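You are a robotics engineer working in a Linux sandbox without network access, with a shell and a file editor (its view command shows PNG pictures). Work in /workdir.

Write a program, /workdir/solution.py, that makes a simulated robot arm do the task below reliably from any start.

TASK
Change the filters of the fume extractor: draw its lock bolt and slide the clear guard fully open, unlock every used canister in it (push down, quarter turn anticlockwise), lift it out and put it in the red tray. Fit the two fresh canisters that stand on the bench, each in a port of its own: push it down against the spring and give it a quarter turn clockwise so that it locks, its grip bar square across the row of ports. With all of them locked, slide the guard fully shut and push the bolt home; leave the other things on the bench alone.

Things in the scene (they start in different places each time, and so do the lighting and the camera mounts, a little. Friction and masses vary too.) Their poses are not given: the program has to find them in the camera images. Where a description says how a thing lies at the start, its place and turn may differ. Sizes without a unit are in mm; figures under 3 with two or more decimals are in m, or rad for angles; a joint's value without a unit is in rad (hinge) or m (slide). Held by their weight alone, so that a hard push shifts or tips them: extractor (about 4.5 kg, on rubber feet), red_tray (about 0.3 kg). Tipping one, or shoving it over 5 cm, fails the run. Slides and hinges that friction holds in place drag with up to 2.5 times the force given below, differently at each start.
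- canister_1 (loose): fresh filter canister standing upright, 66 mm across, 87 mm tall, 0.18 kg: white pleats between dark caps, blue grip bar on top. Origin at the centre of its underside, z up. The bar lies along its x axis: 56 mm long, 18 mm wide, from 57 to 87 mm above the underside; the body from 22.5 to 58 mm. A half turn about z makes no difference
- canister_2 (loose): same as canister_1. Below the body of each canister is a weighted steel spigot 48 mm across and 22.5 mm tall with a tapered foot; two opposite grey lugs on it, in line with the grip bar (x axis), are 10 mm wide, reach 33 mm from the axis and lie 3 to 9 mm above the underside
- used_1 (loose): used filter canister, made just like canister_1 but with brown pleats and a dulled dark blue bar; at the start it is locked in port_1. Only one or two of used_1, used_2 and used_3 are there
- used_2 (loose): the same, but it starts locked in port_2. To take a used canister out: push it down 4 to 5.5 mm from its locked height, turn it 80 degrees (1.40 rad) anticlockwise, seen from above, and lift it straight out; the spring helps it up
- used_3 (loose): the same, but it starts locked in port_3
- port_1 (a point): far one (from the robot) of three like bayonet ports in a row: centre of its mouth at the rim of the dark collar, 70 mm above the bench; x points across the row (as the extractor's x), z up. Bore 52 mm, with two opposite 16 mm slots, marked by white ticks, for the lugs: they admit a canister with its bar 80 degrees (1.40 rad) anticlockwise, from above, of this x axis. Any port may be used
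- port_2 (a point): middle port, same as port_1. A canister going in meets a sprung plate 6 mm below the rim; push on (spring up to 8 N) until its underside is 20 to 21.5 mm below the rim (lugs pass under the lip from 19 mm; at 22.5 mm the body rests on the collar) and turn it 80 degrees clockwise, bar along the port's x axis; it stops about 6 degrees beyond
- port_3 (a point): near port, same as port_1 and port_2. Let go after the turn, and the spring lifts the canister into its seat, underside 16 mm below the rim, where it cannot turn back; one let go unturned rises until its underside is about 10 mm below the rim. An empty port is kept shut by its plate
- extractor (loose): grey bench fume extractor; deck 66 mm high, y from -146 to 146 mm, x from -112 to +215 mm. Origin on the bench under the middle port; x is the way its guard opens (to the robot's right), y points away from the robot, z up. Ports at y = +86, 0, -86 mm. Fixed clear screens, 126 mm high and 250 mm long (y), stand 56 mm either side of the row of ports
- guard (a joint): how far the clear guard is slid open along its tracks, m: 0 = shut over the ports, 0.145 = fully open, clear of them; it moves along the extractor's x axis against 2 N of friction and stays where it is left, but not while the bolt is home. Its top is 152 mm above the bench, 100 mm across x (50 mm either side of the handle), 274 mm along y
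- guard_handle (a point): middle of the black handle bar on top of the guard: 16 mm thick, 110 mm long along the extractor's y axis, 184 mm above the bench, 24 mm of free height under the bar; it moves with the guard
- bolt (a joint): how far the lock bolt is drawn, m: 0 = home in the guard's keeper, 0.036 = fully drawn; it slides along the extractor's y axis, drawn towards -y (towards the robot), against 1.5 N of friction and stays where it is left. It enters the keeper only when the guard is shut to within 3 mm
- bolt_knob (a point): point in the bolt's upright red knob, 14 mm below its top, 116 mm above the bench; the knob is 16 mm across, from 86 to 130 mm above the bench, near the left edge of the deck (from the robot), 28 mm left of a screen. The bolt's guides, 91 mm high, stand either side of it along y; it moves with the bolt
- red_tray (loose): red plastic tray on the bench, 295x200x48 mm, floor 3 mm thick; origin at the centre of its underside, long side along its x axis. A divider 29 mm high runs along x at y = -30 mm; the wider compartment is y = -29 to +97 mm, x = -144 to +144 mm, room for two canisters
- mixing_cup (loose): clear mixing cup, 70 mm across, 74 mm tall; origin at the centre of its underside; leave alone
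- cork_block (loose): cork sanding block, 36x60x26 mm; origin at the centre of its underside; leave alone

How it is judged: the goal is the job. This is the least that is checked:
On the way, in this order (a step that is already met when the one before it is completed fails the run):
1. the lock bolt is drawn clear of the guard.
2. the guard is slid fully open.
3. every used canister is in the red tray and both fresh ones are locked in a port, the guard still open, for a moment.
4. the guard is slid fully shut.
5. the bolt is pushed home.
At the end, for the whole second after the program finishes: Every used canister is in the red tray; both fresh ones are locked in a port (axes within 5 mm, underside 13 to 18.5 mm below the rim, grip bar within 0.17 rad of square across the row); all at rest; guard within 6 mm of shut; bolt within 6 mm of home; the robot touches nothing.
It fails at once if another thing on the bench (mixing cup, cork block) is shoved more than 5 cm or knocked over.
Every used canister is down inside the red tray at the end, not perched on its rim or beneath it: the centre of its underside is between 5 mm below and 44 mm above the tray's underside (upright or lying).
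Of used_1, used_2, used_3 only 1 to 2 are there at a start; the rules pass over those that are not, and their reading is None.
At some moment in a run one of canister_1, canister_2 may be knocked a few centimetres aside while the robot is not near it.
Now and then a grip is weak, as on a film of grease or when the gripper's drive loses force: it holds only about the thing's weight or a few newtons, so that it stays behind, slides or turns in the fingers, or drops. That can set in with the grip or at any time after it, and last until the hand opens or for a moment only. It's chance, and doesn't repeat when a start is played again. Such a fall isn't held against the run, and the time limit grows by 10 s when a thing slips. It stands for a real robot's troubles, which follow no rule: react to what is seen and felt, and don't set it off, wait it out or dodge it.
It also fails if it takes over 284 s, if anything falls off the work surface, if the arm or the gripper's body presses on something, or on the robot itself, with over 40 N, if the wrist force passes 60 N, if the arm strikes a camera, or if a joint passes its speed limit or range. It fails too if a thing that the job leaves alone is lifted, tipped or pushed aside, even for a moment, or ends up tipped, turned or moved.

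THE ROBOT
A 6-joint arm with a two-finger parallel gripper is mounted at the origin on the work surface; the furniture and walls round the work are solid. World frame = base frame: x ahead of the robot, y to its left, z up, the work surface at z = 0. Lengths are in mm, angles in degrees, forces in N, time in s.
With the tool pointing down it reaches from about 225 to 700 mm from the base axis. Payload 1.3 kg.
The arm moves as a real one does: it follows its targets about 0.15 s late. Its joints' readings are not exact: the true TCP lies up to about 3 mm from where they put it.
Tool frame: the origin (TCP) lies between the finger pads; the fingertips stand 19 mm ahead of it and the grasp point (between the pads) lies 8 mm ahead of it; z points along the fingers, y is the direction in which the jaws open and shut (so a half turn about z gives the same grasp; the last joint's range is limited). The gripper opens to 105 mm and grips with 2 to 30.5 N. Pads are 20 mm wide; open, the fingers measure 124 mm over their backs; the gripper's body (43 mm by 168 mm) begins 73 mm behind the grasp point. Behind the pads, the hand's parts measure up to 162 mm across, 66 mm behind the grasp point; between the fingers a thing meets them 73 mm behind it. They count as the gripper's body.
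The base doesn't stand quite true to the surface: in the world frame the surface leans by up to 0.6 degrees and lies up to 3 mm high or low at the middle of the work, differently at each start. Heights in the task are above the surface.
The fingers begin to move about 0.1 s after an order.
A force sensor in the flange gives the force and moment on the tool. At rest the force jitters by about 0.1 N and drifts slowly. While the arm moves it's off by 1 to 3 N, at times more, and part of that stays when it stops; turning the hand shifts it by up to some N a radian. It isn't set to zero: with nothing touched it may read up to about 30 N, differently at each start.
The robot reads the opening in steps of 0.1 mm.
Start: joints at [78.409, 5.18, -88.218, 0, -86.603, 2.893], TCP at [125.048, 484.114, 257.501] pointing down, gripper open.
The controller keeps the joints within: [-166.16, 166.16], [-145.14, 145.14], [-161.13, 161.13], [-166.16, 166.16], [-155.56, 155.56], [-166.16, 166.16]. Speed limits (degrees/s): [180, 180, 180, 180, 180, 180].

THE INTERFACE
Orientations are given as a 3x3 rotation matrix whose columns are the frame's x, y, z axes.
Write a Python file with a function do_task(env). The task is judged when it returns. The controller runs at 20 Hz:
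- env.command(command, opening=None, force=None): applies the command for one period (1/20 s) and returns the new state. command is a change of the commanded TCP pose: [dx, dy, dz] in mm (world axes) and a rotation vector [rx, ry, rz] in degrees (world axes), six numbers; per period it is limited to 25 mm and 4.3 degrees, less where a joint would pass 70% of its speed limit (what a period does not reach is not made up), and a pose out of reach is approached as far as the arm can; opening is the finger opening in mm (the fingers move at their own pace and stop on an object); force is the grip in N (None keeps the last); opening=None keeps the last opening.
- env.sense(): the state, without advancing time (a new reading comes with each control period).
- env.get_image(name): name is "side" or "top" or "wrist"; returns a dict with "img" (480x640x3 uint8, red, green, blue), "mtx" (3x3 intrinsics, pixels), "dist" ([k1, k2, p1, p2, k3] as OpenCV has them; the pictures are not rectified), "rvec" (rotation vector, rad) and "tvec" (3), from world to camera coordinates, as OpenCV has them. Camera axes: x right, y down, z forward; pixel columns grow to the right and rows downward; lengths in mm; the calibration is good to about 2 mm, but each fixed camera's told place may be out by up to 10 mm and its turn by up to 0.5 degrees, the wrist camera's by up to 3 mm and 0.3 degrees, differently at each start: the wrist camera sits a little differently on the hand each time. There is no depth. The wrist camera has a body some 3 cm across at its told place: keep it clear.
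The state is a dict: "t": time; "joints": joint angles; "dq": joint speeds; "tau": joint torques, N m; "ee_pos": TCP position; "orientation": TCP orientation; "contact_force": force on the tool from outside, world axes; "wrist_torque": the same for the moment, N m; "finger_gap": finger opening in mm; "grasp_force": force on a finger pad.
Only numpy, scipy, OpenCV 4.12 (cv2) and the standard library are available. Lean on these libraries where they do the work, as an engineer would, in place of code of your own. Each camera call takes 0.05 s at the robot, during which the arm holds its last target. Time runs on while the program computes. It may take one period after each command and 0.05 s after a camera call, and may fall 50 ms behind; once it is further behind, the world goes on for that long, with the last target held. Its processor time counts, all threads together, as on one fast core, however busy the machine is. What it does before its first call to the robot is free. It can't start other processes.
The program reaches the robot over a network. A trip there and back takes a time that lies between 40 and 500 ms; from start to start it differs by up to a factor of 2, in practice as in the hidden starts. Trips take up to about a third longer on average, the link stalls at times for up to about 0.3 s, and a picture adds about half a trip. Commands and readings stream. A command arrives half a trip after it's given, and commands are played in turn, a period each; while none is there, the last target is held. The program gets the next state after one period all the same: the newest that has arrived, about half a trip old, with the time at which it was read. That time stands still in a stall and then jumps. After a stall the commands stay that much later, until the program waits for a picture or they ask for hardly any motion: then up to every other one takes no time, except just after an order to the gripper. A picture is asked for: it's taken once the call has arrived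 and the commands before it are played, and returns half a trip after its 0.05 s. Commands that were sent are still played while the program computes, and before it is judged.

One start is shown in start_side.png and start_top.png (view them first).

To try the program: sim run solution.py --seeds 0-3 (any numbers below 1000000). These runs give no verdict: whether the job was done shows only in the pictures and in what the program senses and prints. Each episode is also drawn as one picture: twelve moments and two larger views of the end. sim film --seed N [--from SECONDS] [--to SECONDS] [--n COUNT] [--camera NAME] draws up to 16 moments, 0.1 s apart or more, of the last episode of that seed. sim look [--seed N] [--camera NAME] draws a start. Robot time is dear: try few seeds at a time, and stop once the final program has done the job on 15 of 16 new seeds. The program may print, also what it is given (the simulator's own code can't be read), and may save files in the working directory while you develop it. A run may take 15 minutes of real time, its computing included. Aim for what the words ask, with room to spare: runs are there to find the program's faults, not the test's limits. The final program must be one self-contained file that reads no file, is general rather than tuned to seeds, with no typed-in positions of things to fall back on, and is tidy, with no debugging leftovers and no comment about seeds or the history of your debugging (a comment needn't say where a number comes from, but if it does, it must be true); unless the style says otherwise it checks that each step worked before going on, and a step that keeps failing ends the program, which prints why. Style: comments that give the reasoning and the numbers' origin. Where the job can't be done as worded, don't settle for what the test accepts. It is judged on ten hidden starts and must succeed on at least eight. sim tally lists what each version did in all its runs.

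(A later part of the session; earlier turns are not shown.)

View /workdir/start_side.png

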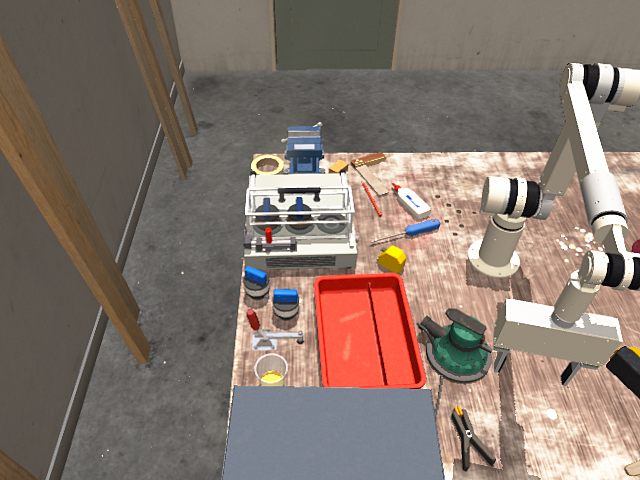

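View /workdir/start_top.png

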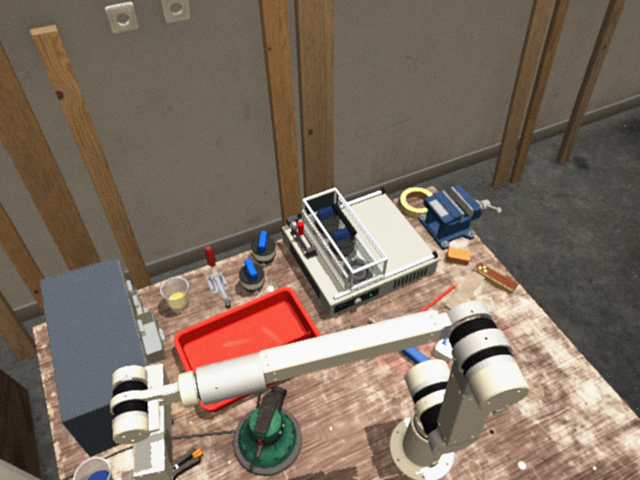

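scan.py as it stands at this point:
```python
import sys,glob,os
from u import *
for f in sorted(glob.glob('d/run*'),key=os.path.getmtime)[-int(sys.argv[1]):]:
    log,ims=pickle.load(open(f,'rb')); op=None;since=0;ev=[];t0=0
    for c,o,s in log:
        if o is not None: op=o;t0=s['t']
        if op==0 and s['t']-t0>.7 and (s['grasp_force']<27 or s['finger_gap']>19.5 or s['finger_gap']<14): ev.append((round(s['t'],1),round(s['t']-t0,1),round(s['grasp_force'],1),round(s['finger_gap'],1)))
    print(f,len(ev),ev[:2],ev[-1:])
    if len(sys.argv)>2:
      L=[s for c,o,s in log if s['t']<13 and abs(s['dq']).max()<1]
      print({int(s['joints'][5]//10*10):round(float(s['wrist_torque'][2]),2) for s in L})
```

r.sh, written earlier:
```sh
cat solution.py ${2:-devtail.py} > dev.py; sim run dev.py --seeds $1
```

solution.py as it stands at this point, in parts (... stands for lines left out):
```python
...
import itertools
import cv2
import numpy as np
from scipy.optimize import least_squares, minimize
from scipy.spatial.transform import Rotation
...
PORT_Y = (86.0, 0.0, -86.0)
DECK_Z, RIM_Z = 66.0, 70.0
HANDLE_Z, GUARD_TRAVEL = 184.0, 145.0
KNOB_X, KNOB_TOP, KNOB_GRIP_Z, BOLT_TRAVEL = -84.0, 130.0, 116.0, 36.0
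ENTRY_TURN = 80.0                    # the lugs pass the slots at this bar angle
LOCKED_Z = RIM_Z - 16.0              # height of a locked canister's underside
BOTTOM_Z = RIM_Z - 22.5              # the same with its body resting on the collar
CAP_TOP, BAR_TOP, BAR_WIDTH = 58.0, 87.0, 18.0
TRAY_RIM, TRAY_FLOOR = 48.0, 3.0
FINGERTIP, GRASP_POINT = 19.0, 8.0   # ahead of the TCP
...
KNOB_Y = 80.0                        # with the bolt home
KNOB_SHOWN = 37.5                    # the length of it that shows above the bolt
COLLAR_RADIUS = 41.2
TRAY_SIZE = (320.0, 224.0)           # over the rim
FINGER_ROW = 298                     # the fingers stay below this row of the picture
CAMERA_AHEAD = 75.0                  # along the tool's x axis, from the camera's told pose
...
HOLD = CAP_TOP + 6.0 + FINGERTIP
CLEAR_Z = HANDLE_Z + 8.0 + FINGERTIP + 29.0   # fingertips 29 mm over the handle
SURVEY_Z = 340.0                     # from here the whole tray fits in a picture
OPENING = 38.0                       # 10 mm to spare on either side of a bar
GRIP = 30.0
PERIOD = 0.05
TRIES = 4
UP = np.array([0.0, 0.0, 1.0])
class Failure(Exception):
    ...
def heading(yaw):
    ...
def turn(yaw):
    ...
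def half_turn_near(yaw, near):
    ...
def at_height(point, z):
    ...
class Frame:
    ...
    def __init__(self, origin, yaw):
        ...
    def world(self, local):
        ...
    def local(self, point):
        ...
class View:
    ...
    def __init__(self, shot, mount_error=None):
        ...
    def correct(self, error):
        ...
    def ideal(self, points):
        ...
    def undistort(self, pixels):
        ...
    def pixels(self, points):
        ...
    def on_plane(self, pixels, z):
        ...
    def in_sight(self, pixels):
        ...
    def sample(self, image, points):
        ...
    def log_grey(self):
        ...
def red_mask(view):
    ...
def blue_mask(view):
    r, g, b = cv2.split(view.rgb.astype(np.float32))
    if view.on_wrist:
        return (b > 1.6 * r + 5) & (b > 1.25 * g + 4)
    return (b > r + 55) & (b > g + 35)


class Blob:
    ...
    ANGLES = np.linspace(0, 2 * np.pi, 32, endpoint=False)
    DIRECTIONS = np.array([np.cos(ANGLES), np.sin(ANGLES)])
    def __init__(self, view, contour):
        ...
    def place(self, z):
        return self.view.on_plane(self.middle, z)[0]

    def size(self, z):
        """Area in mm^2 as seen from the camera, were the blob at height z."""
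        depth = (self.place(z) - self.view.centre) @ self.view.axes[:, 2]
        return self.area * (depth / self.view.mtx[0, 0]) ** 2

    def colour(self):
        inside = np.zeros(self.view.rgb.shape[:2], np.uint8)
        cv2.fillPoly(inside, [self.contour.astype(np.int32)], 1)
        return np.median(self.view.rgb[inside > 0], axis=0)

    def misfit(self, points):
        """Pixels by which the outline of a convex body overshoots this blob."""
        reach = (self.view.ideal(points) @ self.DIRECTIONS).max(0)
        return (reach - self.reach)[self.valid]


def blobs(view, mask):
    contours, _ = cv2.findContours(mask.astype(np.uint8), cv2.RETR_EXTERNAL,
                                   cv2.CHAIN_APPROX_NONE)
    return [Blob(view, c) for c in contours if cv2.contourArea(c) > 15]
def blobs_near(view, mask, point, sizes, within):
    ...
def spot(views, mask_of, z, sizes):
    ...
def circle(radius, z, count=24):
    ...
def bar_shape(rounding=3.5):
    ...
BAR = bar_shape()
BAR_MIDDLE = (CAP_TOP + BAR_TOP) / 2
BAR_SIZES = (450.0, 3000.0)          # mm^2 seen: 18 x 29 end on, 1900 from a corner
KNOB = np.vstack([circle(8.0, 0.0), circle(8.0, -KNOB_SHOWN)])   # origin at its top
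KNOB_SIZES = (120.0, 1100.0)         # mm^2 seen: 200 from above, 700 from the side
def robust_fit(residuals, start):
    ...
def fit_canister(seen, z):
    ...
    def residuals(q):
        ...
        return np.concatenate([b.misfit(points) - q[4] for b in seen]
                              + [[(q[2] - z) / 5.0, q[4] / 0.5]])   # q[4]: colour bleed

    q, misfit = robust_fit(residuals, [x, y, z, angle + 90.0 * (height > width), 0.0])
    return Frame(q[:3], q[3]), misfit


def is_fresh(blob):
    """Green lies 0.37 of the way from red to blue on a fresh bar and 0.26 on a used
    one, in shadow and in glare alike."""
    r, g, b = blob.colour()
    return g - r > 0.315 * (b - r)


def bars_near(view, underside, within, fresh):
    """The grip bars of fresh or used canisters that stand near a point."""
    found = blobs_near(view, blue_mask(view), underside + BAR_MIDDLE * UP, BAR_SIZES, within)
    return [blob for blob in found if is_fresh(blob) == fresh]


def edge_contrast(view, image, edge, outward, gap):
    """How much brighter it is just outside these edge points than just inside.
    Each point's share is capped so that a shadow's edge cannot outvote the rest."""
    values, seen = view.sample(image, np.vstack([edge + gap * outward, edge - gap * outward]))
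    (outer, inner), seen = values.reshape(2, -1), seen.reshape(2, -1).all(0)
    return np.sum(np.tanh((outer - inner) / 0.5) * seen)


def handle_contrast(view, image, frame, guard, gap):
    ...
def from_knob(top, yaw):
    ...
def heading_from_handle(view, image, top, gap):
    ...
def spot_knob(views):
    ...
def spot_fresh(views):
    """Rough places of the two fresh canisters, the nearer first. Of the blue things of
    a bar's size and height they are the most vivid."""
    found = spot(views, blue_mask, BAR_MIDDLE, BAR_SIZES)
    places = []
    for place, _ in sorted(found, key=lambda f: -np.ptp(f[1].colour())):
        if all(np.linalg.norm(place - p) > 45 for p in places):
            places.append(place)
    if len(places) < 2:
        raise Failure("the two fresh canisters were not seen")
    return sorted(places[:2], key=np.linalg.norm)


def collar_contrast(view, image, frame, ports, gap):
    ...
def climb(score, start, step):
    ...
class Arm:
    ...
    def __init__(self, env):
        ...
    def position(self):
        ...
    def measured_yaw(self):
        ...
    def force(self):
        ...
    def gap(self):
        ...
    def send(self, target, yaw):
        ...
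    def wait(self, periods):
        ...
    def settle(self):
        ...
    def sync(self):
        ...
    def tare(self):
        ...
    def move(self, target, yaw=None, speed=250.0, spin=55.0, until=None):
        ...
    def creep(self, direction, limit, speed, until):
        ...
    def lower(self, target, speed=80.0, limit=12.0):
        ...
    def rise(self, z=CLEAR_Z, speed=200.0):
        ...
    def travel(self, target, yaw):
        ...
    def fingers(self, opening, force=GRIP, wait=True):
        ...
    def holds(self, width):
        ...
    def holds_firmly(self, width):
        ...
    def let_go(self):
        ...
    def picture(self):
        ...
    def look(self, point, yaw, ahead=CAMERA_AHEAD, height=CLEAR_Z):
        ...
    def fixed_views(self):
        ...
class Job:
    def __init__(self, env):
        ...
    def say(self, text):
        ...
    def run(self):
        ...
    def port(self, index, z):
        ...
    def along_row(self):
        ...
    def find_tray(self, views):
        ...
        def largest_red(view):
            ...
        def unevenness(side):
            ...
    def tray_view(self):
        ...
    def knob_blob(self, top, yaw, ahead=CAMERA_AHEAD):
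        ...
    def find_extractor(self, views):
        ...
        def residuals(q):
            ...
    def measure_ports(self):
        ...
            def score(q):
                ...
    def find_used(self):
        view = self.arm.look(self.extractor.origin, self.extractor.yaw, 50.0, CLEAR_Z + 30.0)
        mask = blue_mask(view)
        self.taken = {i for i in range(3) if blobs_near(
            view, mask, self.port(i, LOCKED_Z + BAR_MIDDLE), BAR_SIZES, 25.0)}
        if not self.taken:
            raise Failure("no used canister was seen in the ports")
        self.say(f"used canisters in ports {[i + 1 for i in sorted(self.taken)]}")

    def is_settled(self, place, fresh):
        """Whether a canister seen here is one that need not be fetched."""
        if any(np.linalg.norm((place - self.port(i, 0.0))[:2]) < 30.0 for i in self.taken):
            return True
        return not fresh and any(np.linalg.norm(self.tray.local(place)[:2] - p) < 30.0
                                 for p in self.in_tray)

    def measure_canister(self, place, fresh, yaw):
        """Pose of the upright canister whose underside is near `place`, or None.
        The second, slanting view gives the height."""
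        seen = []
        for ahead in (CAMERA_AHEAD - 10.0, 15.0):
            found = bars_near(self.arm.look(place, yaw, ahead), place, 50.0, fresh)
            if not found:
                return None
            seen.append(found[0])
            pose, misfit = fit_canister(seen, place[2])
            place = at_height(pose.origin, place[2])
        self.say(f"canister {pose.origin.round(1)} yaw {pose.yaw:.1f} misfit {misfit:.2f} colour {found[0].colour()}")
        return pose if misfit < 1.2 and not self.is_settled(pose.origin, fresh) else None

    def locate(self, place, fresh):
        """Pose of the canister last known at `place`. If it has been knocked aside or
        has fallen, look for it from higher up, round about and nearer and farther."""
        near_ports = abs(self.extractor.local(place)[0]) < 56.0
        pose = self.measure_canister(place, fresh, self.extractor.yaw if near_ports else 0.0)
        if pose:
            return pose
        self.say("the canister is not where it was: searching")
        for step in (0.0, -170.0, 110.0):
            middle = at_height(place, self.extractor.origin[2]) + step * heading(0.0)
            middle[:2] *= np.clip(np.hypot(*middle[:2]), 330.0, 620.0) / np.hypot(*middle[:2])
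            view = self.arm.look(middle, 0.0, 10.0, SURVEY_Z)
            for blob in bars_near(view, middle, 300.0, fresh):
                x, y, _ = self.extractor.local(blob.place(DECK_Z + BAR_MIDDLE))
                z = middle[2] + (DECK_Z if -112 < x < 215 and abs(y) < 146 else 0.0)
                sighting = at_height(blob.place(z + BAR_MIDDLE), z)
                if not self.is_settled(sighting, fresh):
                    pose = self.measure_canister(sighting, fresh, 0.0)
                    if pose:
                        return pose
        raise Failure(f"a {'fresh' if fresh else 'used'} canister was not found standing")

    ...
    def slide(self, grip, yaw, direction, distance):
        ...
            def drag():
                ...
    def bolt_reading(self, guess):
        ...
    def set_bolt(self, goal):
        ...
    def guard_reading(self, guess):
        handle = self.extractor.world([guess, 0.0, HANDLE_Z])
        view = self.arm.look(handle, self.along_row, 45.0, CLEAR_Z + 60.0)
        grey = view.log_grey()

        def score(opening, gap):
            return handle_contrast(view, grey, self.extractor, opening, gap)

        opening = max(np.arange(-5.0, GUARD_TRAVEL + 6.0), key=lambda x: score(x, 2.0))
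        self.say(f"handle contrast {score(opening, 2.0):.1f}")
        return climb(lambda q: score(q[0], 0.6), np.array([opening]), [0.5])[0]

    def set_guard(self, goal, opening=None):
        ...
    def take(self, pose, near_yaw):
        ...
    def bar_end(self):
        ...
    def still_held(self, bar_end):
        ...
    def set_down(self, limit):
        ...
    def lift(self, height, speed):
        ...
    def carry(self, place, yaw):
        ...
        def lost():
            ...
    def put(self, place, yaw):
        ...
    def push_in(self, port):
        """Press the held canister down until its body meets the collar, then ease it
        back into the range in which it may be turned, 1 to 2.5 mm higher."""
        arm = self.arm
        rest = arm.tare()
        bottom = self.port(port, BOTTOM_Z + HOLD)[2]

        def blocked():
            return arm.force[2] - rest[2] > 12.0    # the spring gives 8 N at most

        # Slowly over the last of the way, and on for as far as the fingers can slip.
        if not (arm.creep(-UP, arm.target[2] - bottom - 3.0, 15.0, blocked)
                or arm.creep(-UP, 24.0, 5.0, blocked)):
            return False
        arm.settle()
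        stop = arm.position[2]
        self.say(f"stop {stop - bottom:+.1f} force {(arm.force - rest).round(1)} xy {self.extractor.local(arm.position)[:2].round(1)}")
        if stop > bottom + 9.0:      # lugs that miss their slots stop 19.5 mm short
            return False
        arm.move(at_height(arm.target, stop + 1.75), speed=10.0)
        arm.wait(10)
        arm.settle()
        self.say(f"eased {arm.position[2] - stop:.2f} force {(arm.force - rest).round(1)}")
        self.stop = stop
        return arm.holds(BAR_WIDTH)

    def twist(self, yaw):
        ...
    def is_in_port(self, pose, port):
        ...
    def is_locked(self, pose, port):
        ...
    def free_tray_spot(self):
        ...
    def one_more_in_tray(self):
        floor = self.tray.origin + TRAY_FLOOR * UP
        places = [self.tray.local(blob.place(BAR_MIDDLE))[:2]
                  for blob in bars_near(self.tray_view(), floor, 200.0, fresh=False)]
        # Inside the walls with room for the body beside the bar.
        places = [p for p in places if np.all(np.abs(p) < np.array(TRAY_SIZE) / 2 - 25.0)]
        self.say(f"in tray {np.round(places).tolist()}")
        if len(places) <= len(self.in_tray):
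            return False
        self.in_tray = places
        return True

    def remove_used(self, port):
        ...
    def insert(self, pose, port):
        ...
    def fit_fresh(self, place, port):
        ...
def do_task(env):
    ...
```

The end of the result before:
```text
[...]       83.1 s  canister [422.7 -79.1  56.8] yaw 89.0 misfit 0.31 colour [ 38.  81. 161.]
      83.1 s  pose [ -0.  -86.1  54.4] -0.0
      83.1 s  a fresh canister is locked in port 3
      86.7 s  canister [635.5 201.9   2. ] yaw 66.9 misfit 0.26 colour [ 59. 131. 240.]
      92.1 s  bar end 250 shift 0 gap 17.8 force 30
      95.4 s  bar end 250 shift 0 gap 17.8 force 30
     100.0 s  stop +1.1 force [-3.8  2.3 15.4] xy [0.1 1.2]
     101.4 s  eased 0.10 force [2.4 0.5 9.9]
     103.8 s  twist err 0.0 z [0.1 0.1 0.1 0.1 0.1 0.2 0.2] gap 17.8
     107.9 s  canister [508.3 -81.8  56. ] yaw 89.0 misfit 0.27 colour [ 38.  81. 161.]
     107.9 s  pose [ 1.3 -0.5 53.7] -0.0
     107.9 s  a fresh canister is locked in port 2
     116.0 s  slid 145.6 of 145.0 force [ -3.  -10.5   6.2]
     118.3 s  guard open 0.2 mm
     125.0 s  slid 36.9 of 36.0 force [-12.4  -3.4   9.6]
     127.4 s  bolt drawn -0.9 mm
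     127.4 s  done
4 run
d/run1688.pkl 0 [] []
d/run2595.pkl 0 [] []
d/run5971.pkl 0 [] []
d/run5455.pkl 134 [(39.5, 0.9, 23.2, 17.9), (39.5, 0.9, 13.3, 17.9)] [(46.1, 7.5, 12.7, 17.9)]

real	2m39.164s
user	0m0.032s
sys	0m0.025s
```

```bash
cd /workdir; cat > t4.py <<'E'
from solution import *
import pickle,glob
np.set_printoptions(precision=2,suppress=True,linewidth=150)
log,ims=pickle.load(open('d/run1688.pkl','rb'))
sel=[i for n,t,i in ims if 56<t<61]
cv2.imwrite('d/v.png',np.hstack([i['img'][...,::-1] for i in sel[:3]]))
for i in sel[:2]:
    w=View(i,np.zeros(6))
    for b in blobs(w,blue_mask(w)): print(b.middle,b.size(72),b.colour(),is_fresh(b))
E
python3 t4.py
```

View /workdir/d/v.png

```text
[428.28   1.09] 19.479044028489575 [ 82. 106. 181.] False
[306.45 105.15] 325.8182206802806 [114. 107. 199.] False
```

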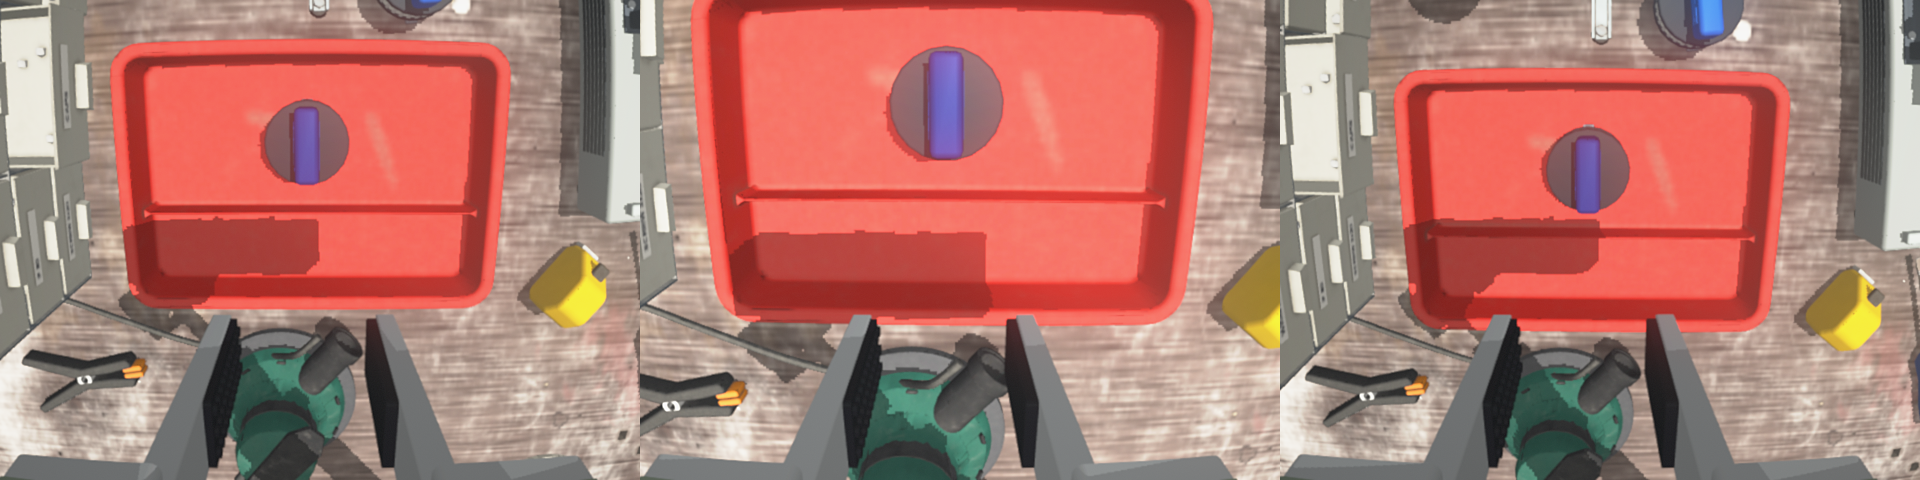

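```bash
cd /workdir; python3 - <<'E'
s=open('solution.py').read()
def rep(a,b):
    global s
    assert s.count(a)==1,a
    s=s.replace(a,b)
def between(a,b,new):
    global s
    i=s.index(a);j=s.index(b,i);s=s[:i]+new+s[j:]
rep("        return (b > 1.6 * r + 5) & (b > 1.25 * g + 4)","        return (b > 1.3 * g + 5) & (b > 0.8 * r)     # the tray's glow adds red")
between("    def colour(self):","    def misfit",'''    def colour(self):
        """Its colour less that of its surroundings, which takes glare and glow out."""
        inside = np.zeros(self.view.rgb.shape[:2], np.uint8)
        cv2.fillPoly(inside, [self.contour.astype(np.int32)], 1)
        around = cv2.dilate(inside, None, iterations=6) > cv2.dilate(inside, None, iterations=2)
        rgb = self.view.rgb.astype(float)
        tint = rgb - rgb[..., 1:2]
        return np.median(tint[inside > 0], axis=0) - np.median(tint[around], axis=0)

''')
open('solution.py','w').write(s)
E
cat > t4.py <<'E'
from solution import *
import pickle,glob
np.set_printoptions(precision=2,suppress=True,linewidth=150)
V=[]
for f in sorted(glob.glob('d/run*')):
    log,ims=pickle.load(open(f,'rb')); V+=[View(i,np.zeros(6)) for n,t,i in ims if n=='wrist' and t>30]
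for f in sorted(glob.glob('d/drop*')):
    for d,p in pickle.load(open(f,'rb')):
        v=View.__new__(View);v.__dict__=d;V.append(v)
L=[]
for w in V:
    for b in blobs(w,blue_mask(w)):
        if 450<b.size(90)<4000 and b.valid.mean()>.8:
            r,g,bb=b.colour();x,y=b.middle.astype(int)
            L.append(((g-r)/(bb-r),cv2.resize(cv2.getRectSubPix(w.rgb,(140,140),(float(x),float(y))),(80,80))))
L.sort(key=lambda l:l[0]);print(np.histogram([l[0] for l in L],np.arange(.1,.55,.01)))
T=[]
for v,im in L[::max(1,len(L)//200+1)]:
    im=im[...,::-1].copy();cv2.putText(im,'%.2f'%v,(0,12),0,.45,(0,255,255));T.append(im)
T+=[0*T[0]]*(-len(T)%20)
cv2.imwrite('d/v.png',np.vstack([np.hstack(T[i:i+20]) for i in range(0,len(T),20)]))
for f in sorted(glob.glob('d/st*')):
    o=pickle.load(open(f,'rb'))[1]; v=[View(o[n]) for n in ('side','top')]
    print([(p.round()[:2].tolist(),np.ptp(b.colour()).item()) for p,b in spot(v,blue_mask,72.5,BAR_SIZES)])
E
python3 t4.py
```

View /workdir/d/v.png

```text
(array([ 0,  0,  0,  0,  1,  0,  0,  1,  0,  2,  3,  3,  6, 12,  9, 15,  3,  1,  0,  1,  1,  0,  4,  6,  8, 15, 10, 12, 11,  4,  4,  5,  5,  6,  3,
        3,  3,  0,  3,  0,  1,  0,  0,  0,  0]), array([0.1 , 0.11, 0.12, 0.13, 0.14, 0.15, 0.16, 0.17, 0.18, 0.19, 0.2 , 0.21, 0.22, 0.23, 0.24, 0.25, 0.26, 0.27, 0.28, 0.29, 0.3 , 0.31, 0.32,
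       0.33, 0.34, 0.35, 0.36, 0.37, 0.38, 0.39, 0.4 , 0.41, 0.42, 0.43, 0.44, 0.45, 0.46, 0.47, 0.48, 0.49, 0.5 , 0.51, 0.52, 0.53, 0.54, 0.55]))
[([544.0, 133.0], 191.0), ([639.0, 110.0], 204.5)]
[([526.0, 111.0], 146.0), ([636.0, 105.0], 165.5)]
[([532.0, 165.0], 187.0), ([630.0, 122.0], 182.0)]
[([545.0, 92.0], 196.0), ([649.0, 128.0], 224.0)]
[([635.0, 99.0], 152.0), ([548.0, 162.0], 150.0)]
[([544.0, 181.0], 189.5), ([619.0, 105.0], 162.0)]
[([527.0, 134.0], 160.0), ([612.0, 125.0], 164.5)]
[([614.0, 152.0], 177.0), ([520.0, 185.0], 213.5), ([518.0, -493.0], 87.0), ([517.0, -429.0], 81.0)]
[([626.0, 178.0], 189.0), ([538.0, 110.0], 145.0)]
[([556.0, 109.0], 137.0), ([626.0, 172.0], 174.0)]
[([633.0, 128.0], 186.5), ([511.0, 124.0], 199.0), ([180.0, -80.0], 167.0)]
[([541.0, 113.0], 188.0), ([637.0, 161.0], 195.0), ([530.0, -484.0], 82.0)]
```

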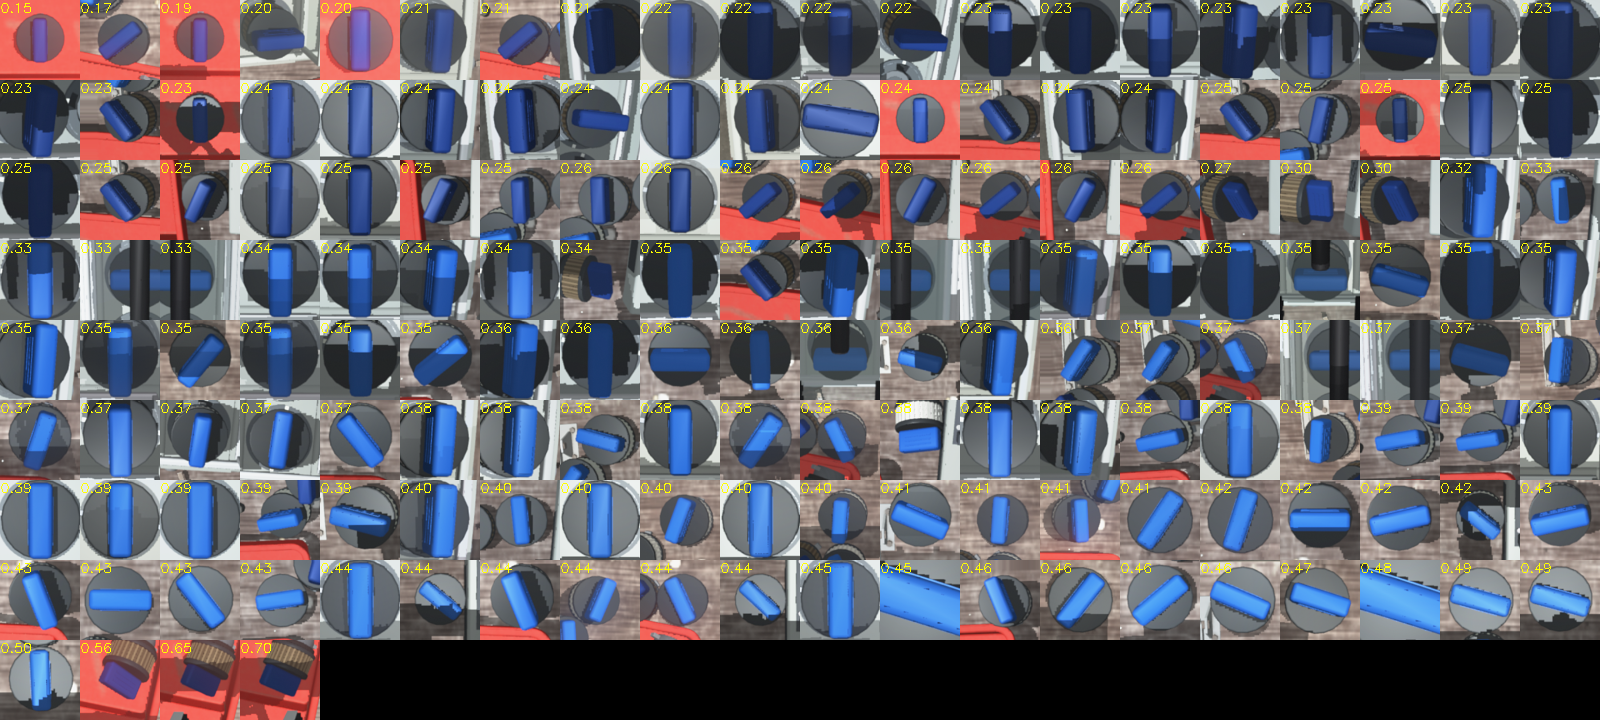

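```bash
cd /workdir; cat > ed.py <<'E'
s=open('solution.py').read()
def rep(a,b):
    global s
    assert s.count(a)==1,a
    s=s.replace(a,b)
def between(a,b,new):
    global s
    i=s.index(a);j=s.index(b,i);s=s[:i]+new+s[j:]
def save(): open('solution.py','w').write(s)
E
python3 - <<'E'
from ed import *
between("    def colour(self):","    def misfit",'''    def tint(self):
        """Its red and blue over its green, less the same for the darkest part of its
        surroundings (a canister's neutral cap), which takes glare and glow out."""
        rgb = self.view.rgb.astype(float)
        inside = np.zeros(rgb.shape[:2], np.uint8)
        cv2.fillPoly(inside, [self.contour.astype(np.int32)], 1)
        around = rgb[cv2.dilate(inside, None, iterations=6) > cv2.dilate(inside, None, iterations=2)]
        darkest = around[np.argsort(around.max(axis=1))[:len(around) // 4]]
        r, g, b = np.median(rgb[inside > 0], axis=0) - np.median(darkest, axis=0)
        return r - g, b - g

''')
between("def is_fresh(","def edge_contrast(",'''def is_fresh(blob):
    """Green lies 0.33 or more of the way from red to blue on a fresh bar, and about
    0.24 on a used one."""
    red, blue = blob.tint()
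    return -red > 0.3 * (blue - red)


def bars_near(view, underside, within):
    """The grip bars of the canisters that stand near a point, the closest first."""
    return blobs_near(view, blue_mask(view), underside + BAR_MIDDLE * UP, BAR_SIZES, within)


''')
rep("np.ptp(f[1].colour())","np.ptp(f[1].tint())")
rep('''Of the blue things of
    a bar's size and height they are the most vivid."""''','''Of the blue things of
    a bar's size and height within the arm's reach they are the most vivid."""''')
rep("        if all(np.linalg.norm(place - p) > 45 for p in places):","        if 225 < np.hypot(*place[:2]) < 700 and all(np.linalg.norm(place - p) > 45 for p in places):")
rep(" colour {found[0].colour()}","")
rep('''        mask = blue_mask(view)
        self.taken = {i for i in range(3) if blobs_near(
            view, mask, self.port(i, LOCKED_Z + BAR_MIDDLE), BAR_SIZES, 25.0)}
''','''        self.taken = {i for i in range(3) if bars_near(view, self.port(i, LOCKED_Z), 25.0)}
''')
between("    def is_settled(","    def measure_canister",'''    def wanted_bars(self, view, place, within, fresh):
        """The bars near a place that may be the one looked for: not those locked in a
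        port or put in the tray. Fresh canisters are looked for when every used one is in
        the tray, so only a used one that has left its port must be told by its colour."""
        def wanted(blob):
            locked = blob.place(self.extractor.origin[2] + LOCKED_Z + BAR_MIDDLE)
            in_port = [i for i in range(3) if np.linalg.norm((locked - self.port(i, 0))[:2]) < 30]
            if in_port:
                return in_port[0] not in self.taken
            on_floor = self.tray.local(blob.place(BAR_MIDDLE))[:2]
            return (all(np.linalg.norm(on_floor - p) > 30 for p in self.in_tray)
                    and (fresh or not is_fresh(blob)))

        return [blob for blob in bars_near(view, place, within) if wanted(blob)]

''')
rep("found = bars_near(self.arm.look(place, yaw, ahead), place, 50.0, fresh)","found = self.wanted_bars(self.arm.look(place, yaw, ahead), place, 50.0, fresh)")
rep(" and not self.is_settled(pose.origin, fresh) else"," else")
rep("in bars_near(view, middle, 300.0, fresh):","in self.wanted_bars(view, middle, 300.0, fresh):")
rep('''                sighting = at_height(blob.place(z + BAR_MIDDLE), z)
                if not self.is_settled(sighting, fresh):
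                    pose = self.measure_canister(sighting, fresh, 0.0)
                    if pose:
                        return pose
''','''                pose = self.measure_canister(at_height(blob.place(z + BAR_MIDDLE), z), fresh, 0.0)
                if pose:
                    return pose
''')
rep("floor, 200.0, fresh=False)]","floor, 200.0)]")
rep('''        arm.move(at_height(arm.target, stop + 1.75), speed=10.0)
        arm.wait(10)
        arm.settle()
''','''        # Friction in the joints holds the arm down until its target is some 5 mm higher,
        # and then it jumps. Going down it follows well, so the depth is met from above.
        arm.move(at_height(arm.target, stop + 6.5), speed=25.0)
        arm.creep(UP, 2.5, 4.0, lambda: arm.position[2] > stop + 3.0)
        arm.settle()
        self.say(f"raised {arm.position[2] - stop:.2f}")
        arm.move(at_height(arm.target, stop + 1.5), speed=10.0)
        arm.settle()
''')
save()
E
time sh r.sh 1,7-13 > d/o.txt; grep -v -e 'handle con' -e drawn, -e slid -e knob -e 'tray at' -e 'bar end .* shift -\?[01] gap 17.* force 30' d/o.txt; python3 scan.py 8
```

```text
seed 1: ran (177.46 s, 0.24 s of it while the program computed)
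  peaks (forces smoothed over 0.04 s; joint_speed as a share of its limit): {'wrist_N': 19.38, 'joint_speed': 0.57}
  printed:
    log 1688
      13.0 s  extractor [509.1 -83.   -3.4], yaw -85.78 shift 0.08 contrast 62.9
      21.4 s  bolt drawn 35.8 mm
      31.5 s  guard open 145.9 mm
      34.2 s  used canisters in ports [1, 3]
      36.7 s  canister [595.  -76.8  52.5] yaw 94.3 misfit 0.28
      43.1 s  stop -5.0 force [-7.2  1.3 15.3] xy [ 0.3 86.7]
      44.6 s  raised 6.70
      46.4 s  eased 1.99 force [ 2.4 -0.1  2.9]
      48.8 s  twist err -0.1 z [1.9 1.8 1.3 1.2 1.2 1.2 1.2] gap 17.8
      61.5 s  in tray [[-9.0, -32.0]]
      61.5 s  the canister from port 1 is in the tray
      65.2 s  canister [423.6 -89.9  54.2] yaw 94.4 misfit 0.32
      69.9 s  stop +3.7 force [-8.7  1.4 16.2] xy [  0.7 -85.2]
      71.1 s  raised 6.64
      72.6 s  eased 1.97 force [ 2.1 -0.8  4. ]
      75.1 s  twist err -0.1 z [1.9 1.5 1.2 1.1 1.1 1.1 1. ] gap 17.9
      87.3 s  in tray [[-9.0, -32.0], [87.0, -34.0]]
      87.3 s  the canister from port 3 is in the tray
      91.5 s  ports [508.23 -83.48  -2.01 -85.74] moved [-0.87 -0.49  1.37] score 106.1
      95.1 s  canister [548.  181.8  -1. ] yaw 5.6 misfit 0.21
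      99.8 s  bar end 255 shift -2 gap 17.8 force 30
     100.3 s  the canister fell
     104.6 s  canister [548.5 181.2  -0.8] yaw 5.5 misfit 0.24
     104.6 s  pose [-260.9   59.9    1.2] -88.7
     108.0 s  ports [508.28 -83.53  -1.61 -85.73] moved [ 0.05 -0.05  0.4 ] score 106.9
     121.3 s  stop +3.1 force [-5.3  2.8 15.6] xy [  0.2 -85.1]
     122.5 s  raised 6.94
     123.9 s  eased 1.91 force [1.5 0.  7. ]
     126.3 s  twist err 0.0 z [1.8 1.7 1.4 1.4 1.4 1.4 1.4] gap 17.8
     130.7 s  canister [422.5 -88.8  53.7] yaw 94.2 misfit 0.29
     130.7 s  pose [ -1.1 -85.9  55.3] -0.1
     130.7 s  a fresh canister is locked in port 3
     134.2 s  canister [602.4 141.   -2.1] yaw 158.9 misfit 0.23
     146.5 s  stop +1.3 force [-5.   1.8 15.1] xy [0.2 0.7]
     148.0 s  raised 7.70
     149.5 s  eased 1.94 force [1.3 0.1 7.1]
     151.9 s  twist err 0.1 z [1.9 1.6 1.3 1.3 1.3 1.3 1.3] gap 17.8
     156.2 s  canister [507.3 -82.4  52.7] yaw 94.3 misfit 0.27
     156.2 s  pose [-1.1 -0.9 54.3] 0.0
     156.2 s  a fresh canister is locked in port 2
     166.7 s  guard open 0.1 mm
     175.8 s  bolt drawn -1.0 mm
     175.8 s  done
seed 7: ran (158.37 s, 0.24 s of it while the program computed)
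  peaks (forces smoothed over 0.04 s; joint_speed as a share of its limit): {'wrist_N': 18.42, 'joint_speed': 0.57}
  printed:
    log 3232
      12.7 s  extractor [506.9 -69.   -1.6], yaw -92.32 shift 0.60 contrast 61.9
      20.6 s  bolt drawn 36.1 mm
      30.4 s  guard open 146.3 mm
      33.0 s  used canisters in ports [2, 3]
      34.9 s  canister [506.7 -69.2  53.3] yaw 87.6 misfit 0.26
      40.0 s  stop +1.0 force [-6.6  1.5 15. ] xy [0.4 1.2]
      41.2 s  raised 6.57
      42.7 s  eased 1.97 force [ 1.4 -0.3  3.8]
      45.3 s  twist err -0.1 z [1.9 1.5 1.3 1.2 1.2 1.3 1.3] gap 17.8
      56.6 s  in tray [[0.0, -32.0]]
      56.6 s  the canister from port 2 is in the tray
      60.6 s  canister [420.8 -65.8  53.7] yaw 87.7 misfit 0.28
      65.6 s  stop +1.4 force [-6.4  0.5 14.4] xy [  0.5 -84.7]
      66.8 s  raised 6.59
      68.2 s  eased 1.93 force [ 1.8 -0.3  2.6]
      70.6 s  twist err -0.1 z [1.9 1.5 1.2 1.2 1.2 1.2 1.2] gap 17.8
      81.6 s  in tray [[0.0, -32.0], [-86.0, -32.0]]
      81.6 s  the canister from port 3 is in the tray
      85.4 s  ports [506.75 -69.03  -0.4  -92.32] moved [-0.17 -0.04  1.22] score 122.9
      87.5 s  the canister is not where it was: searching
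      91.9 s  canister [505.6  84.5   0.7] yaw 147.9 misfit 0.23
      99.4 s  bar end 252 shift -4 gap 17.8 force 30
     103.1 s  stop +4.7 force [-4.9 -0.2 14.3] xy [  0.2 -85. ]
     104.6 s  raised 7.43
     105.9 s  eased 1.97 force [ 1.2 -1.1  6.3]
     108.3 s  twist err 0.0 z [1.9 1.4 1.2 1.2 1.2 1.2 1.2] gap 17.8
     112.4 s  canister [420.5 -65.4  53.9] yaw 87.7 misfit 0.31
     112.4 s  pose [ -0.1 -86.3  54.3] 0.1
     112.4 s  a fresh canister is locked in port 3
     116.0 s  canister [620.1 171.5   2. ] yaw 24.9 misfit 0.27
     128.4 s  stop +0.8 force [-5.6  1.3 15.4] xy [0.1 1. ]
     130.1 s  raised 7.94
     131.5 s  eased 1.95 force [1.4 0.  6.2]
     133.8 s  twist err 0.1 z [1.9 1.5 1.2 1.2 1.1 1.1 1.1] gap 17.8
     137.9 s  canister [509.5 -69.6  53.9] yaw 87.5 misfit 0.30
     137.9 s  pose [ 0.5  2.8 54.3] -0.2
     137.9 s  a fresh canister is locked in port 2
     148.1 s  guard open 0.9 mm
     156.7 s  bolt drawn -0.1 mm
     156.7 s  done
seed 8: ran (136.45 s, 0.2 s of it while the program computed)
  peaks (forces smoothed over 0.04 s; joint_speed as a share of its limit): {'wrist_N': 22.32, 'joint_speed': 0.57}
  printed:
    log 259
      12.9 s  extractor [502.6 -64.7  -3.9], yaw -87.26 shift -0.03 contrast 73.9
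      21.0 s  bolt drawn 36.0 mm
      31.2 s  guard open 145.9 mm
      33.7 s  used canisters in ports [3]
      36.2 s  canister [416.9 -69.1  52.1] yaw 92.8 misfit 0.26
      41.1 s  stop +2.1 force [-9.5  2.3 17.7] xy [  0.4 -85.6]
      42.3 s  raised 6.63
      43.8 s  eased 1.92 force [ 2.3 -0.   3.4]
      46.1 s  twist err -0.1 z [1.8 1.5 1.1 1.  1.  0.9 0.9] gap 17.8
      57.8 s  in tray [[1.0, -33.0]]
      57.8 s  the canister from port 3 is in the tray
      61.6 s  ports [502.39 -65.35  -1.2  -87.3 ] moved [-0.25 -0.69  2.67] score 107.8
      63.7 s  the canister is not where it was: searching
      67.7 s  canister [518.9 213.   -1.9] yaw 165.9 misfit 0.32
      79.8 s  stop +0.9 force [-6.1  2.  16.4] xy [  0.1 -85.4]
      81.0 s  raised 6.79
      82.5 s  eased 1.81 force [ 1.6 -0.2  6.9]
      84.8 s  twist err 0.1 z [1.8 1.5 1.3 1.2 1.2 1.2 1.2] gap 17.8
      89.2 s  canister [416.4 -68.5  52.6] yaw 92.8 misfit 0.25
      89.2 s  pose [ -0.9 -86.1  53.8] 0.1
      89.2 s  a fresh canister is locked in port 3
      92.9 s  canister [635.8 141.   -2.7] yaw 127.4 misfit 0.24
     105.9 s  stop +0.1 force [-6.5  1.6 15.2] xy [0.1 0.5]
     107.1 s  raised 6.98
     108.6 s  eased 1.92 force [1.7 0.1 7. ]
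     110.9 s  twist err 0.1 z [1.8 1.4 1.  1.  1.  1.  1. ] gap 17.8
     115.0 s  canister [501.1 -64.4  52. ] yaw 93.0 misfit 0.24
     115.0 s  pose [-1.  -1.3 53.2] 0.3
     115.0 s  a fresh canister is locked in port 2
     125.9 s  guard open -0.2 mm
     134.8 s  bolt drawn -0.3 mm
     134.8 s  done
seed 9: ran (263.62 s, 0.49 s of it while the program computed)
  peaks (forces smoothed over 0.04 s; joint_speed as a share of its limit): {'wrist_N': 19.27, 'joint_speed': 0.57}
  printed:
    log 5984
      12.7 s  extractor [512.8 -72.5   8.9], yaw -87.20 shift -0.22 contrast 60.9
      21.1 s  bolt drawn 36.0 mm
      30.9 s  guard open 145.5 mm
      33.5 s  used canisters in ports [1, 2]
      35.9 s  canister [598.4 -67.8  53.6] yaw 92.4 misfit 1.13
      43.6 s  stop -17.6 force [-6.2  0.8 14.1] xy [-0.3 86.9]
      45.0 s  raised 6.65
      46.6 s  eased 2.03 force [2.2 0.1 3.3]
      49.1 s  twist err -0.1 z [1.9 1.5 1.1 1.  1.  1.  1. ] gap 17.9
      53.6 s  canister [596.9 -68.7  56.7] yaw 170.1 misfit 0.98
      61.4 s  stop -11.0 force [-6.6  1.2 14.3] xy [ 0.7 85.2]
      62.8 s  raised 7.04
      64.3 s  eased 2.01 force [ 0.7 -0.5  3.8]
      64.8 s  twist err -0.1 z [1.9] gap 17.9
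      77.4 s  in tray [[1.0, -48.0]]
      77.4 s  the canister from port 1 is in the tray
      80.9 s  canister [512.5 -71.9  54. ] yaw 92.4 misfit 1.34
      80.9 s  the canister is not where it was: searching
      86.2 s  canister [511.3 -72.8  54.1] yaw 92.9 misfit 0.57
      90.7 s  poor grip
      95.8 s  stop -16.5 force [-7.3  0.1 14.4] xy [ 0.3 -0.7]
      97.0 s  raised 6.52
      98.6 s  eased 1.85 force [0.1 0.  4.4]
     101.0 s  twist err -0.0 z [1.8 1.4 1.1 1.  1.  0.9 0.9] gap 17.8
     102.6 s  bar end 259 shift 0 gap 17.8 force 31
     113.1 s  in tray [[1.0, -48.0], [-87.0, -47.0]]
     113.1 s  the canister from port 2 is in the tray
     116.9 s  ports [517.12 -73.78  -5.59 -86.96] moved [  4.36  -1.23 -14.51] score 56.7
     120.0 s  canister [527.7 126.4  -5.8] yaw 84.6 misfit 0.39
     133.6 s  stop +2.6 force [-11.4   7.9  15.7] xy [ -0.6 -86.5]
     134.6 s  raised 6.13
     135.6 s  eased 5.15 force [-7.9  6.9  8.2]
     137.9 s  twist err 0.2 z [5.1 5.  4.8 4.1 2.6 2.6 3.1] gap 17.9
     142.2 s  canister [429.3 -76.3  50.9] yaw 93.5 misfit 0.59
     142.2 s  pose [ -2.2 -87.8  56.5] 0.5
     142.2 s  a fresh canister is locked in port 3
     145.8 s  canister [636.8 151.1  -5.6] yaw 91.1 misfit 0.41
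     158.1 s  stop +24.3 force [-2.7  1.2 16.6] xy [0.7 4.1]
     158.1 s  the canister does not go in
     171.5 s  canister [644.6 152.   -4.4] yaw 91.4 misfit 0.46
     171.5 s  pose [-218.7  139.3    1.1] -1.7
     174.9 s  ports [517.11 -73.82  -7.79 -85.97] moved [-0.01 -0.04 -2.21] score 49.1
     187.2 s  stop +27.8 force [-3.3  1.3 16.8] xy [0.8 4.3]
     187.2 s  the canister does not go in
     200.4 s  canister [652.4 152.6  -4.4] yaw 91.5 misfit 0.41
     200.4 s  pose [-216.3  150.9    3.4] -2.5
     203.8 s  ports [517.18 -73.82  -7.68 -85.6 ] moved [0.07 0.   0.12] score 47.8
     216.3 s  stop +27.8 force [-3.1  1.3 17.6] xy [1.2 4.6]
     216.3 s  the canister does not go in
     229.5 s  canister [660.4 153.2  -4. ] yaw 91.7 misfit 0.49
     229.5 s  pose [-215.3  160.3    3.7] -2.7
     233.0 s  ports [516.9  -73.89  -7.6  -86.46] moved [-0.28 -0.07  0.08] score 48.5
     245.4 s  stop +28.2 force [-3.1  0.8 17.2] xy [1.1 4.8]
     245.4 s  the canister does not go in
     258.5 s  canister [668.2 153.9  -4.5] yaw 91.9 misfit 0.41
     258.5 s  pose [-218.   165.1    3.1] -1.7
     261.9 s  ports [517.18 -73.77  -7.5  -85.75] moved [0.27 0.11 0.1 ] score 48.5
     261.9 s  stopped: a fresh canister does not lock in port 2
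seed 10: ran (157.01 s, 0.21 s of it while the program computed)
  peaks (forces smoothed over 0.04 s; joint_speed as a share of its limit): {'wrist_N': 18.62, 'joint_speed': 0.57}
  printed:
    log 3914
      12.4 s  extractor [518.7 -80.8  -4.8], yaw -93.01 shift 0.07 contrast 67.1
      20.8 s  bolt drawn 36.0 mm
      30.5 s  guard open 146.1 mm
      33.0 s  used canisters in ports [2, 3]
      35.2 s  canister [518.6 -80.8  51. ] yaw 87.0 misfit 0.27
      40.0 s  stop +1.9 force [-7.6  1.6 14.8] xy [0.2 0.4]
      41.2 s  raised 6.62
      42.7 s  eased 1.96 force [ 2.4 -0.9  4. ]
      45.1 s  twist err -0.1 z [1.9 1.4 1.2 1.1 1.2 1.1 1.2] gap 17.8
      56.4 s  in tray [[0.0, -33.0]]
      56.4 s  the canister from port 2 is in the tray
      60.2 s  canister [432.8 -76.4  51.5] yaw 87.0 misfit 0.31
      64.9 s  stop +2.5 force [-7.9  1.9 15.5] xy [  0.2 -85.4]
      66.1 s  raised 6.63
      67.6 s  eased 1.89 force [ 2.6 -0.2  3.5]
      70.0 s  twist err -0.1 z [1.8 1.4 1.1 1.1 1.1 1.1 1.1] gap 17.8
      81.0 s  in tray [[0.0, -33.0], [-86.0, -34.0]]
      81.0 s  the canister from port 3 is in the tray
      84.9 s  ports [518.07 -80.9   -2.6  -93.04] moved [-0.67 -0.09  2.25] score 108.0
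      88.2 s  canister [569.3 100.   -1.5] yaw 158.0 misfit 0.22
      99.8 s  stop +2.3 force [-7.1  2.9 17.6] xy [  0.1 -85.4]
     101.0 s  raised 6.91
     102.5 s  eased 1.82 force [1.5 0.  7. ]
     104.8 s  twist err 0.1 z [1.8 1.5 1.2 1.1 1.2 1.2 1.1] gap 17.8
     109.1 s  canister [431.9 -75.2  52.2] yaw 86.9 misfit 0.23
     109.1 s  pose [ -1.1 -86.4  54.8] -0.0
     109.1 s  a fresh canister is locked in port 3
     112.7 s  canister [639.8  98.2  -2.3] yaw 87.4 misfit 0.19
     126.5 s  stop +1.3 force [-3.4  2.8 13.1] xy [0.1 1.1]
     128.1 s  raised 8.27
     129.6 s  eased 1.93 force [1.5 0.3 7.3]
     132.2 s  twist err 0.1 z [1.9 1.8 1.6 1.6 1.6 1.5 1.5] gap 17.8
     136.3 s  canister [516.4 -81.2  51.4] yaw 87.1 misfit 0.26
     136.3 s  pose [ 0.4 -1.7 54. ] 0.2
     136.3 s  a fresh canister is locked in port 2
     146.4 s  guard open 0.5 mm
     155.4 s  bolt drawn -0.5 mm
     155.4 s  done
seed 11: ran (134.53 s, 0.18 s of it while the program computed)
  peaks (forces smoothed over 0.04 s; joint_speed as a share of its limit): {'wrist_N': 17.29, 'joint_speed': 0.57}
  printed:
    log 9015
      12.6 s  extractor [517.6 -56.   -8. ], yaw -94.21 shift -0.10 contrast 74.0
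      20.3 s  bolt drawn 36.0 mm
      30.0 s  guard open 145.7 mm
      32.5 s  used canisters in ports [1]
      34.8 s  canister [603.3 -62.4  47.7] yaw 85.6 misfit 0.22
      40.2 s  stop +1.8 force [-6.8  0.7 14.7] xy [ 0.1 87.1]
      41.6 s  raised 6.62
      43.2 s  eased 2.06 force [ 2.  -0.7  3.3]
      45.6 s  twist err -0.1 z [2.  1.6 1.2 1.2 1.1 1.  1. ] gap 17.8
      57.7 s  in tray [[1.0, -34.0]]
      57.7 s  the canister from port 1 is in the tray
      61.6 s  ports [517.55 -57.11  -4.86 -94.29] moved [-0.02 -1.08  3.16] score 94.1
      65.5 s  canister [584.5 177.1  -4.9] yaw 65.7 misfit 0.24
      78.6 s  stop +1.3 force [-5.9  2.  15.2] xy [ -0.  -84.9]
      79.9 s  raised 7.02
      81.3 s  eased 1.89 force [ 0.6 -0.2  7.2]
      83.6 s  twist err 0.2 z [1.9 1.8 1.8 1.8 1.9 1.8 1.8] gap 17.8
      87.9 s  canister [434.5 -50.5  48.3] yaw 85.7 misfit 0.25
      87.9 s  pose [ -0.4 -83.3  53.1] 0.0
      87.9 s  a fresh canister is locked in port 3
      91.7 s  canister [633.  121.9  -5.5] yaw 3.6 misfit 0.21
     103.8 s  stop +0.4 force [-4.5  2.  14.7] xy [-0.   1.1]
     105.7 s  raised 8.72
     107.1 s  eased 2.12 force [1.3 0.6 6.7]
     109.5 s  twist err 0.1 z [2.1 2.1 2.  1.9 1.9 1.9 1.9] gap 17.8
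     113.6 s  canister [520.  -56.6  48.4] yaw 85.4 misfit 0.22
     113.6 s  pose [-0.7  2.4 53.3] -0.3
     113.6 s  a fresh canister is locked in port 2
     124.2 s  guard open -0.8 mm
     133.0 s  bolt drawn 0.3 mm
     133.0 s  done
seed 12: ran (135.52 s, 0.16 s of it while the program computed)
  peaks (forces smoothed over 0.04 s; joint_speed as a share of its limit): {'wrist_N': 17.42, 'joint_speed': 0.57}
  printed:
    log 4820
      12.4 s  extractor [500.3 -65.6  -0.4], yaw -92.75 shift -0.16 contrast 76.2
      20.1 s  bolt drawn 36.1 mm
      29.7 s  guard open 145.6 mm
      32.3 s  used canisters in ports [1]
      34.6 s  canister [586.  -69.8  55. ] yaw 87.3 misfit 0.19
      39.5 s  stop +1.5 force [-8.2  1.3 14.2] xy [ 0.2 86.4]
      40.8 s  raised 6.61
      42.3 s  eased 2.03 force [1.7 0.2 3.5]
      44.7 s  twist err -0.1 z [2.  1.5 1.2 1.1 1.  0.8 0.8] gap 17.8
      56.7 s  in tray [[2.0, -33.0]]
      56.7 s  the canister from port 1 is in the tray
      60.7 s  ports [500.46 -66.19   1.26 -92.74] moved [ 0.16 -0.54  1.65] score 121.8
      63.0 s  the canister is not where it was: searching
      67.1 s  canister [591.6 172.7   0.6] yaw 175.3 misfit 0.32
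      79.6 s  stop +0.6 force [-7.3  2.6 16.4] xy [  0.1 -85.3]
      81.0 s  raised 7.39
      82.4 s  eased 1.98 force [ 1.3 -0.1  6.7]
      84.8 s  twist err 0.2 z [2.  1.9 1.6 1.5 1.5 1.5 1.5] gap 17.8
      89.1 s  canister [416.5 -61.5  55.1] yaw 87.5 misfit 0.22
      89.1 s  pose [ -0.6 -84.1  53.8] 0.2
      89.1 s  a fresh canister is locked in port 3
      92.8 s  canister [638.8 117.8   1.5] yaw 158.0 misfit 0.25
     105.2 s  stop +1.3 force [-5.6  1.7 15.8] xy [0.1 0.8]
     106.7 s  raised 7.78
     108.1 s  eased 2.23 force [2.  0.3 7. ]
     110.5 s  twist err 0.2 z [2.2 2.1 1.8 1.7 1.7 1.7 1.7] gap 17.8
     114.8 s  canister [499.3 -65.6  55.1] yaw 87.6 misfit 0.27
     114.8 s  pose [-0.5 -1.2 53.9] 0.4
     114.8 s  a fresh canister is locked in port 2
     125.2 s  guard open -0.4 mm
     134.0 s  bolt drawn 0.3 mm
     134.0 s  done
seed 13: ran (147.87 s, 0.27 s of it while the program computed)
  peaks (forces smoothed over 0.04 s; joint_speed as a share of its limit): {'wrist_N': 20.03, 'joint_speed': 0.57}
  printed:
    log 2980
      12.6 s  extractor [512.  -69.5  -3.5], yaw -92.20 shift 0.31 contrast 57.2
      20.8 s  bolt drawn 36.0 mm
      31.3 s  guard open 146.3 mm
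      33.8 s  used canisters in ports [2]
      36.0 s  canister [512.2 -69.8  52.8] yaw 88.0 misfit 0.32
      40.9 s  stop +2.4 force [-8.7  1.5 16.7] xy [0.4 0.9]
      42.1 s  raised 6.65
      43.6 s  eased 1.99 force [ 2.3 -0.3  3.6]
      46.0 s  twist err -0.1 z [1.9 1.5 1.2 1.2 1.2 1.1 1.1] gap 17.8
      57.1 s  in tray [[0.0, -33.0]]
      57.1 s  the canister from port 2 is in the tray
      61.1 s  ports [511.71 -70.13  -0.69 -92.1 ] moved [-0.26 -0.65  2.8 ] score 102.7
      64.4 s  canister [555.9 217.8  -0.9] yaw 41.0 misfit 0.28
      69.5 s  bar end 251 shift -1 gap 17.9 force 23
      69.5 s  the canister slips
      75.7 s  canister [557.7 217.5   0.2] yaw 40.9 misfit 0.28
      75.7 s  pose [-289.1   35.4    0.9] -47.0
      79.1 s  ports [511.71 -70.13  -0.67 -92.12] moved [-0.   -0.    0.02] score 103.5
      92.8 s  stop +2.0 force [-4.2  2.  14.1] xy [  0.1 -84.9]
      94.3 s  raised 7.76
      95.7 s  eased 1.87 force [1.4 0.1 6.5]
      98.1 s  twist err 0.2 z [1.8 1.7 1.6 1.5 1.5 1.4 1.4] gap 17.8
     102.3 s  canister [425.  -66.4  53.8] yaw 88.0 misfit 0.24
     102.3 s  pose [ -0.5 -86.8  54.5] 0.2
     102.3 s  a fresh canister is locked in port 3
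     105.9 s  canister [621.8 107.8  -0.7] yaw 176.4 misfit 0.20
     117.7 s  stop +1.0 force [-5.3  1.4 15.2] xy [0.1 1. ]
     119.6 s  raised 8.70
     121.0 s  eased 2.25 force [ 0.7 -0.1  6.9]
     123.3 s  twist err 0.2 z [2.2 2.2 2.  2.  2.  1.9 1.9] gap 17.8
     127.5 s  canister [511.4 -69.1  53.3] yaw 88.0 misfit 0.23
     127.5 s  pose [-1.1 -0.4 53.9] 0.1
     127.5 s  a fresh canister is locked in port 2
     137.7 s  guard open 0.2 mm
     146.3 s  bolt drawn -0.3 mm
     146.3 s  done
8 run
d/run259.pkl 0 [] []
d/run3232.pkl 1 [(97.1, 2.2, 21.5, 17.9)] [(97.1, 2.2, 21.5, 17.9)]
d/run1688.pkl 21 [(100.0, 2.1, 14.5, 17.8), (100.0, 2.1, 14.5, 17.8)] [(101.0, 3.1, 0.0, 0.4)]
d/run3914.pkl 0 [] []
d/run9015.pkl 0 [] []
d/run5984.pkl 198 [(39.3, 0.7, 20.6, 17.9), (39.4, 0.8, 20.6, 17.9)] [(49.2, 10.5, 20.6, 17.9)]
d/run4820.pkl 0 [] []
d/run2980.pkl 50 [(68.7, 0.9, 25.4, 17.9), (68.7, 0.9, 23.5, 17.9)] [(71.2, 3.5, 23.3, 17.9)]

real	7m39.773s
user	0m0.036s
sys	0m0.022s
```

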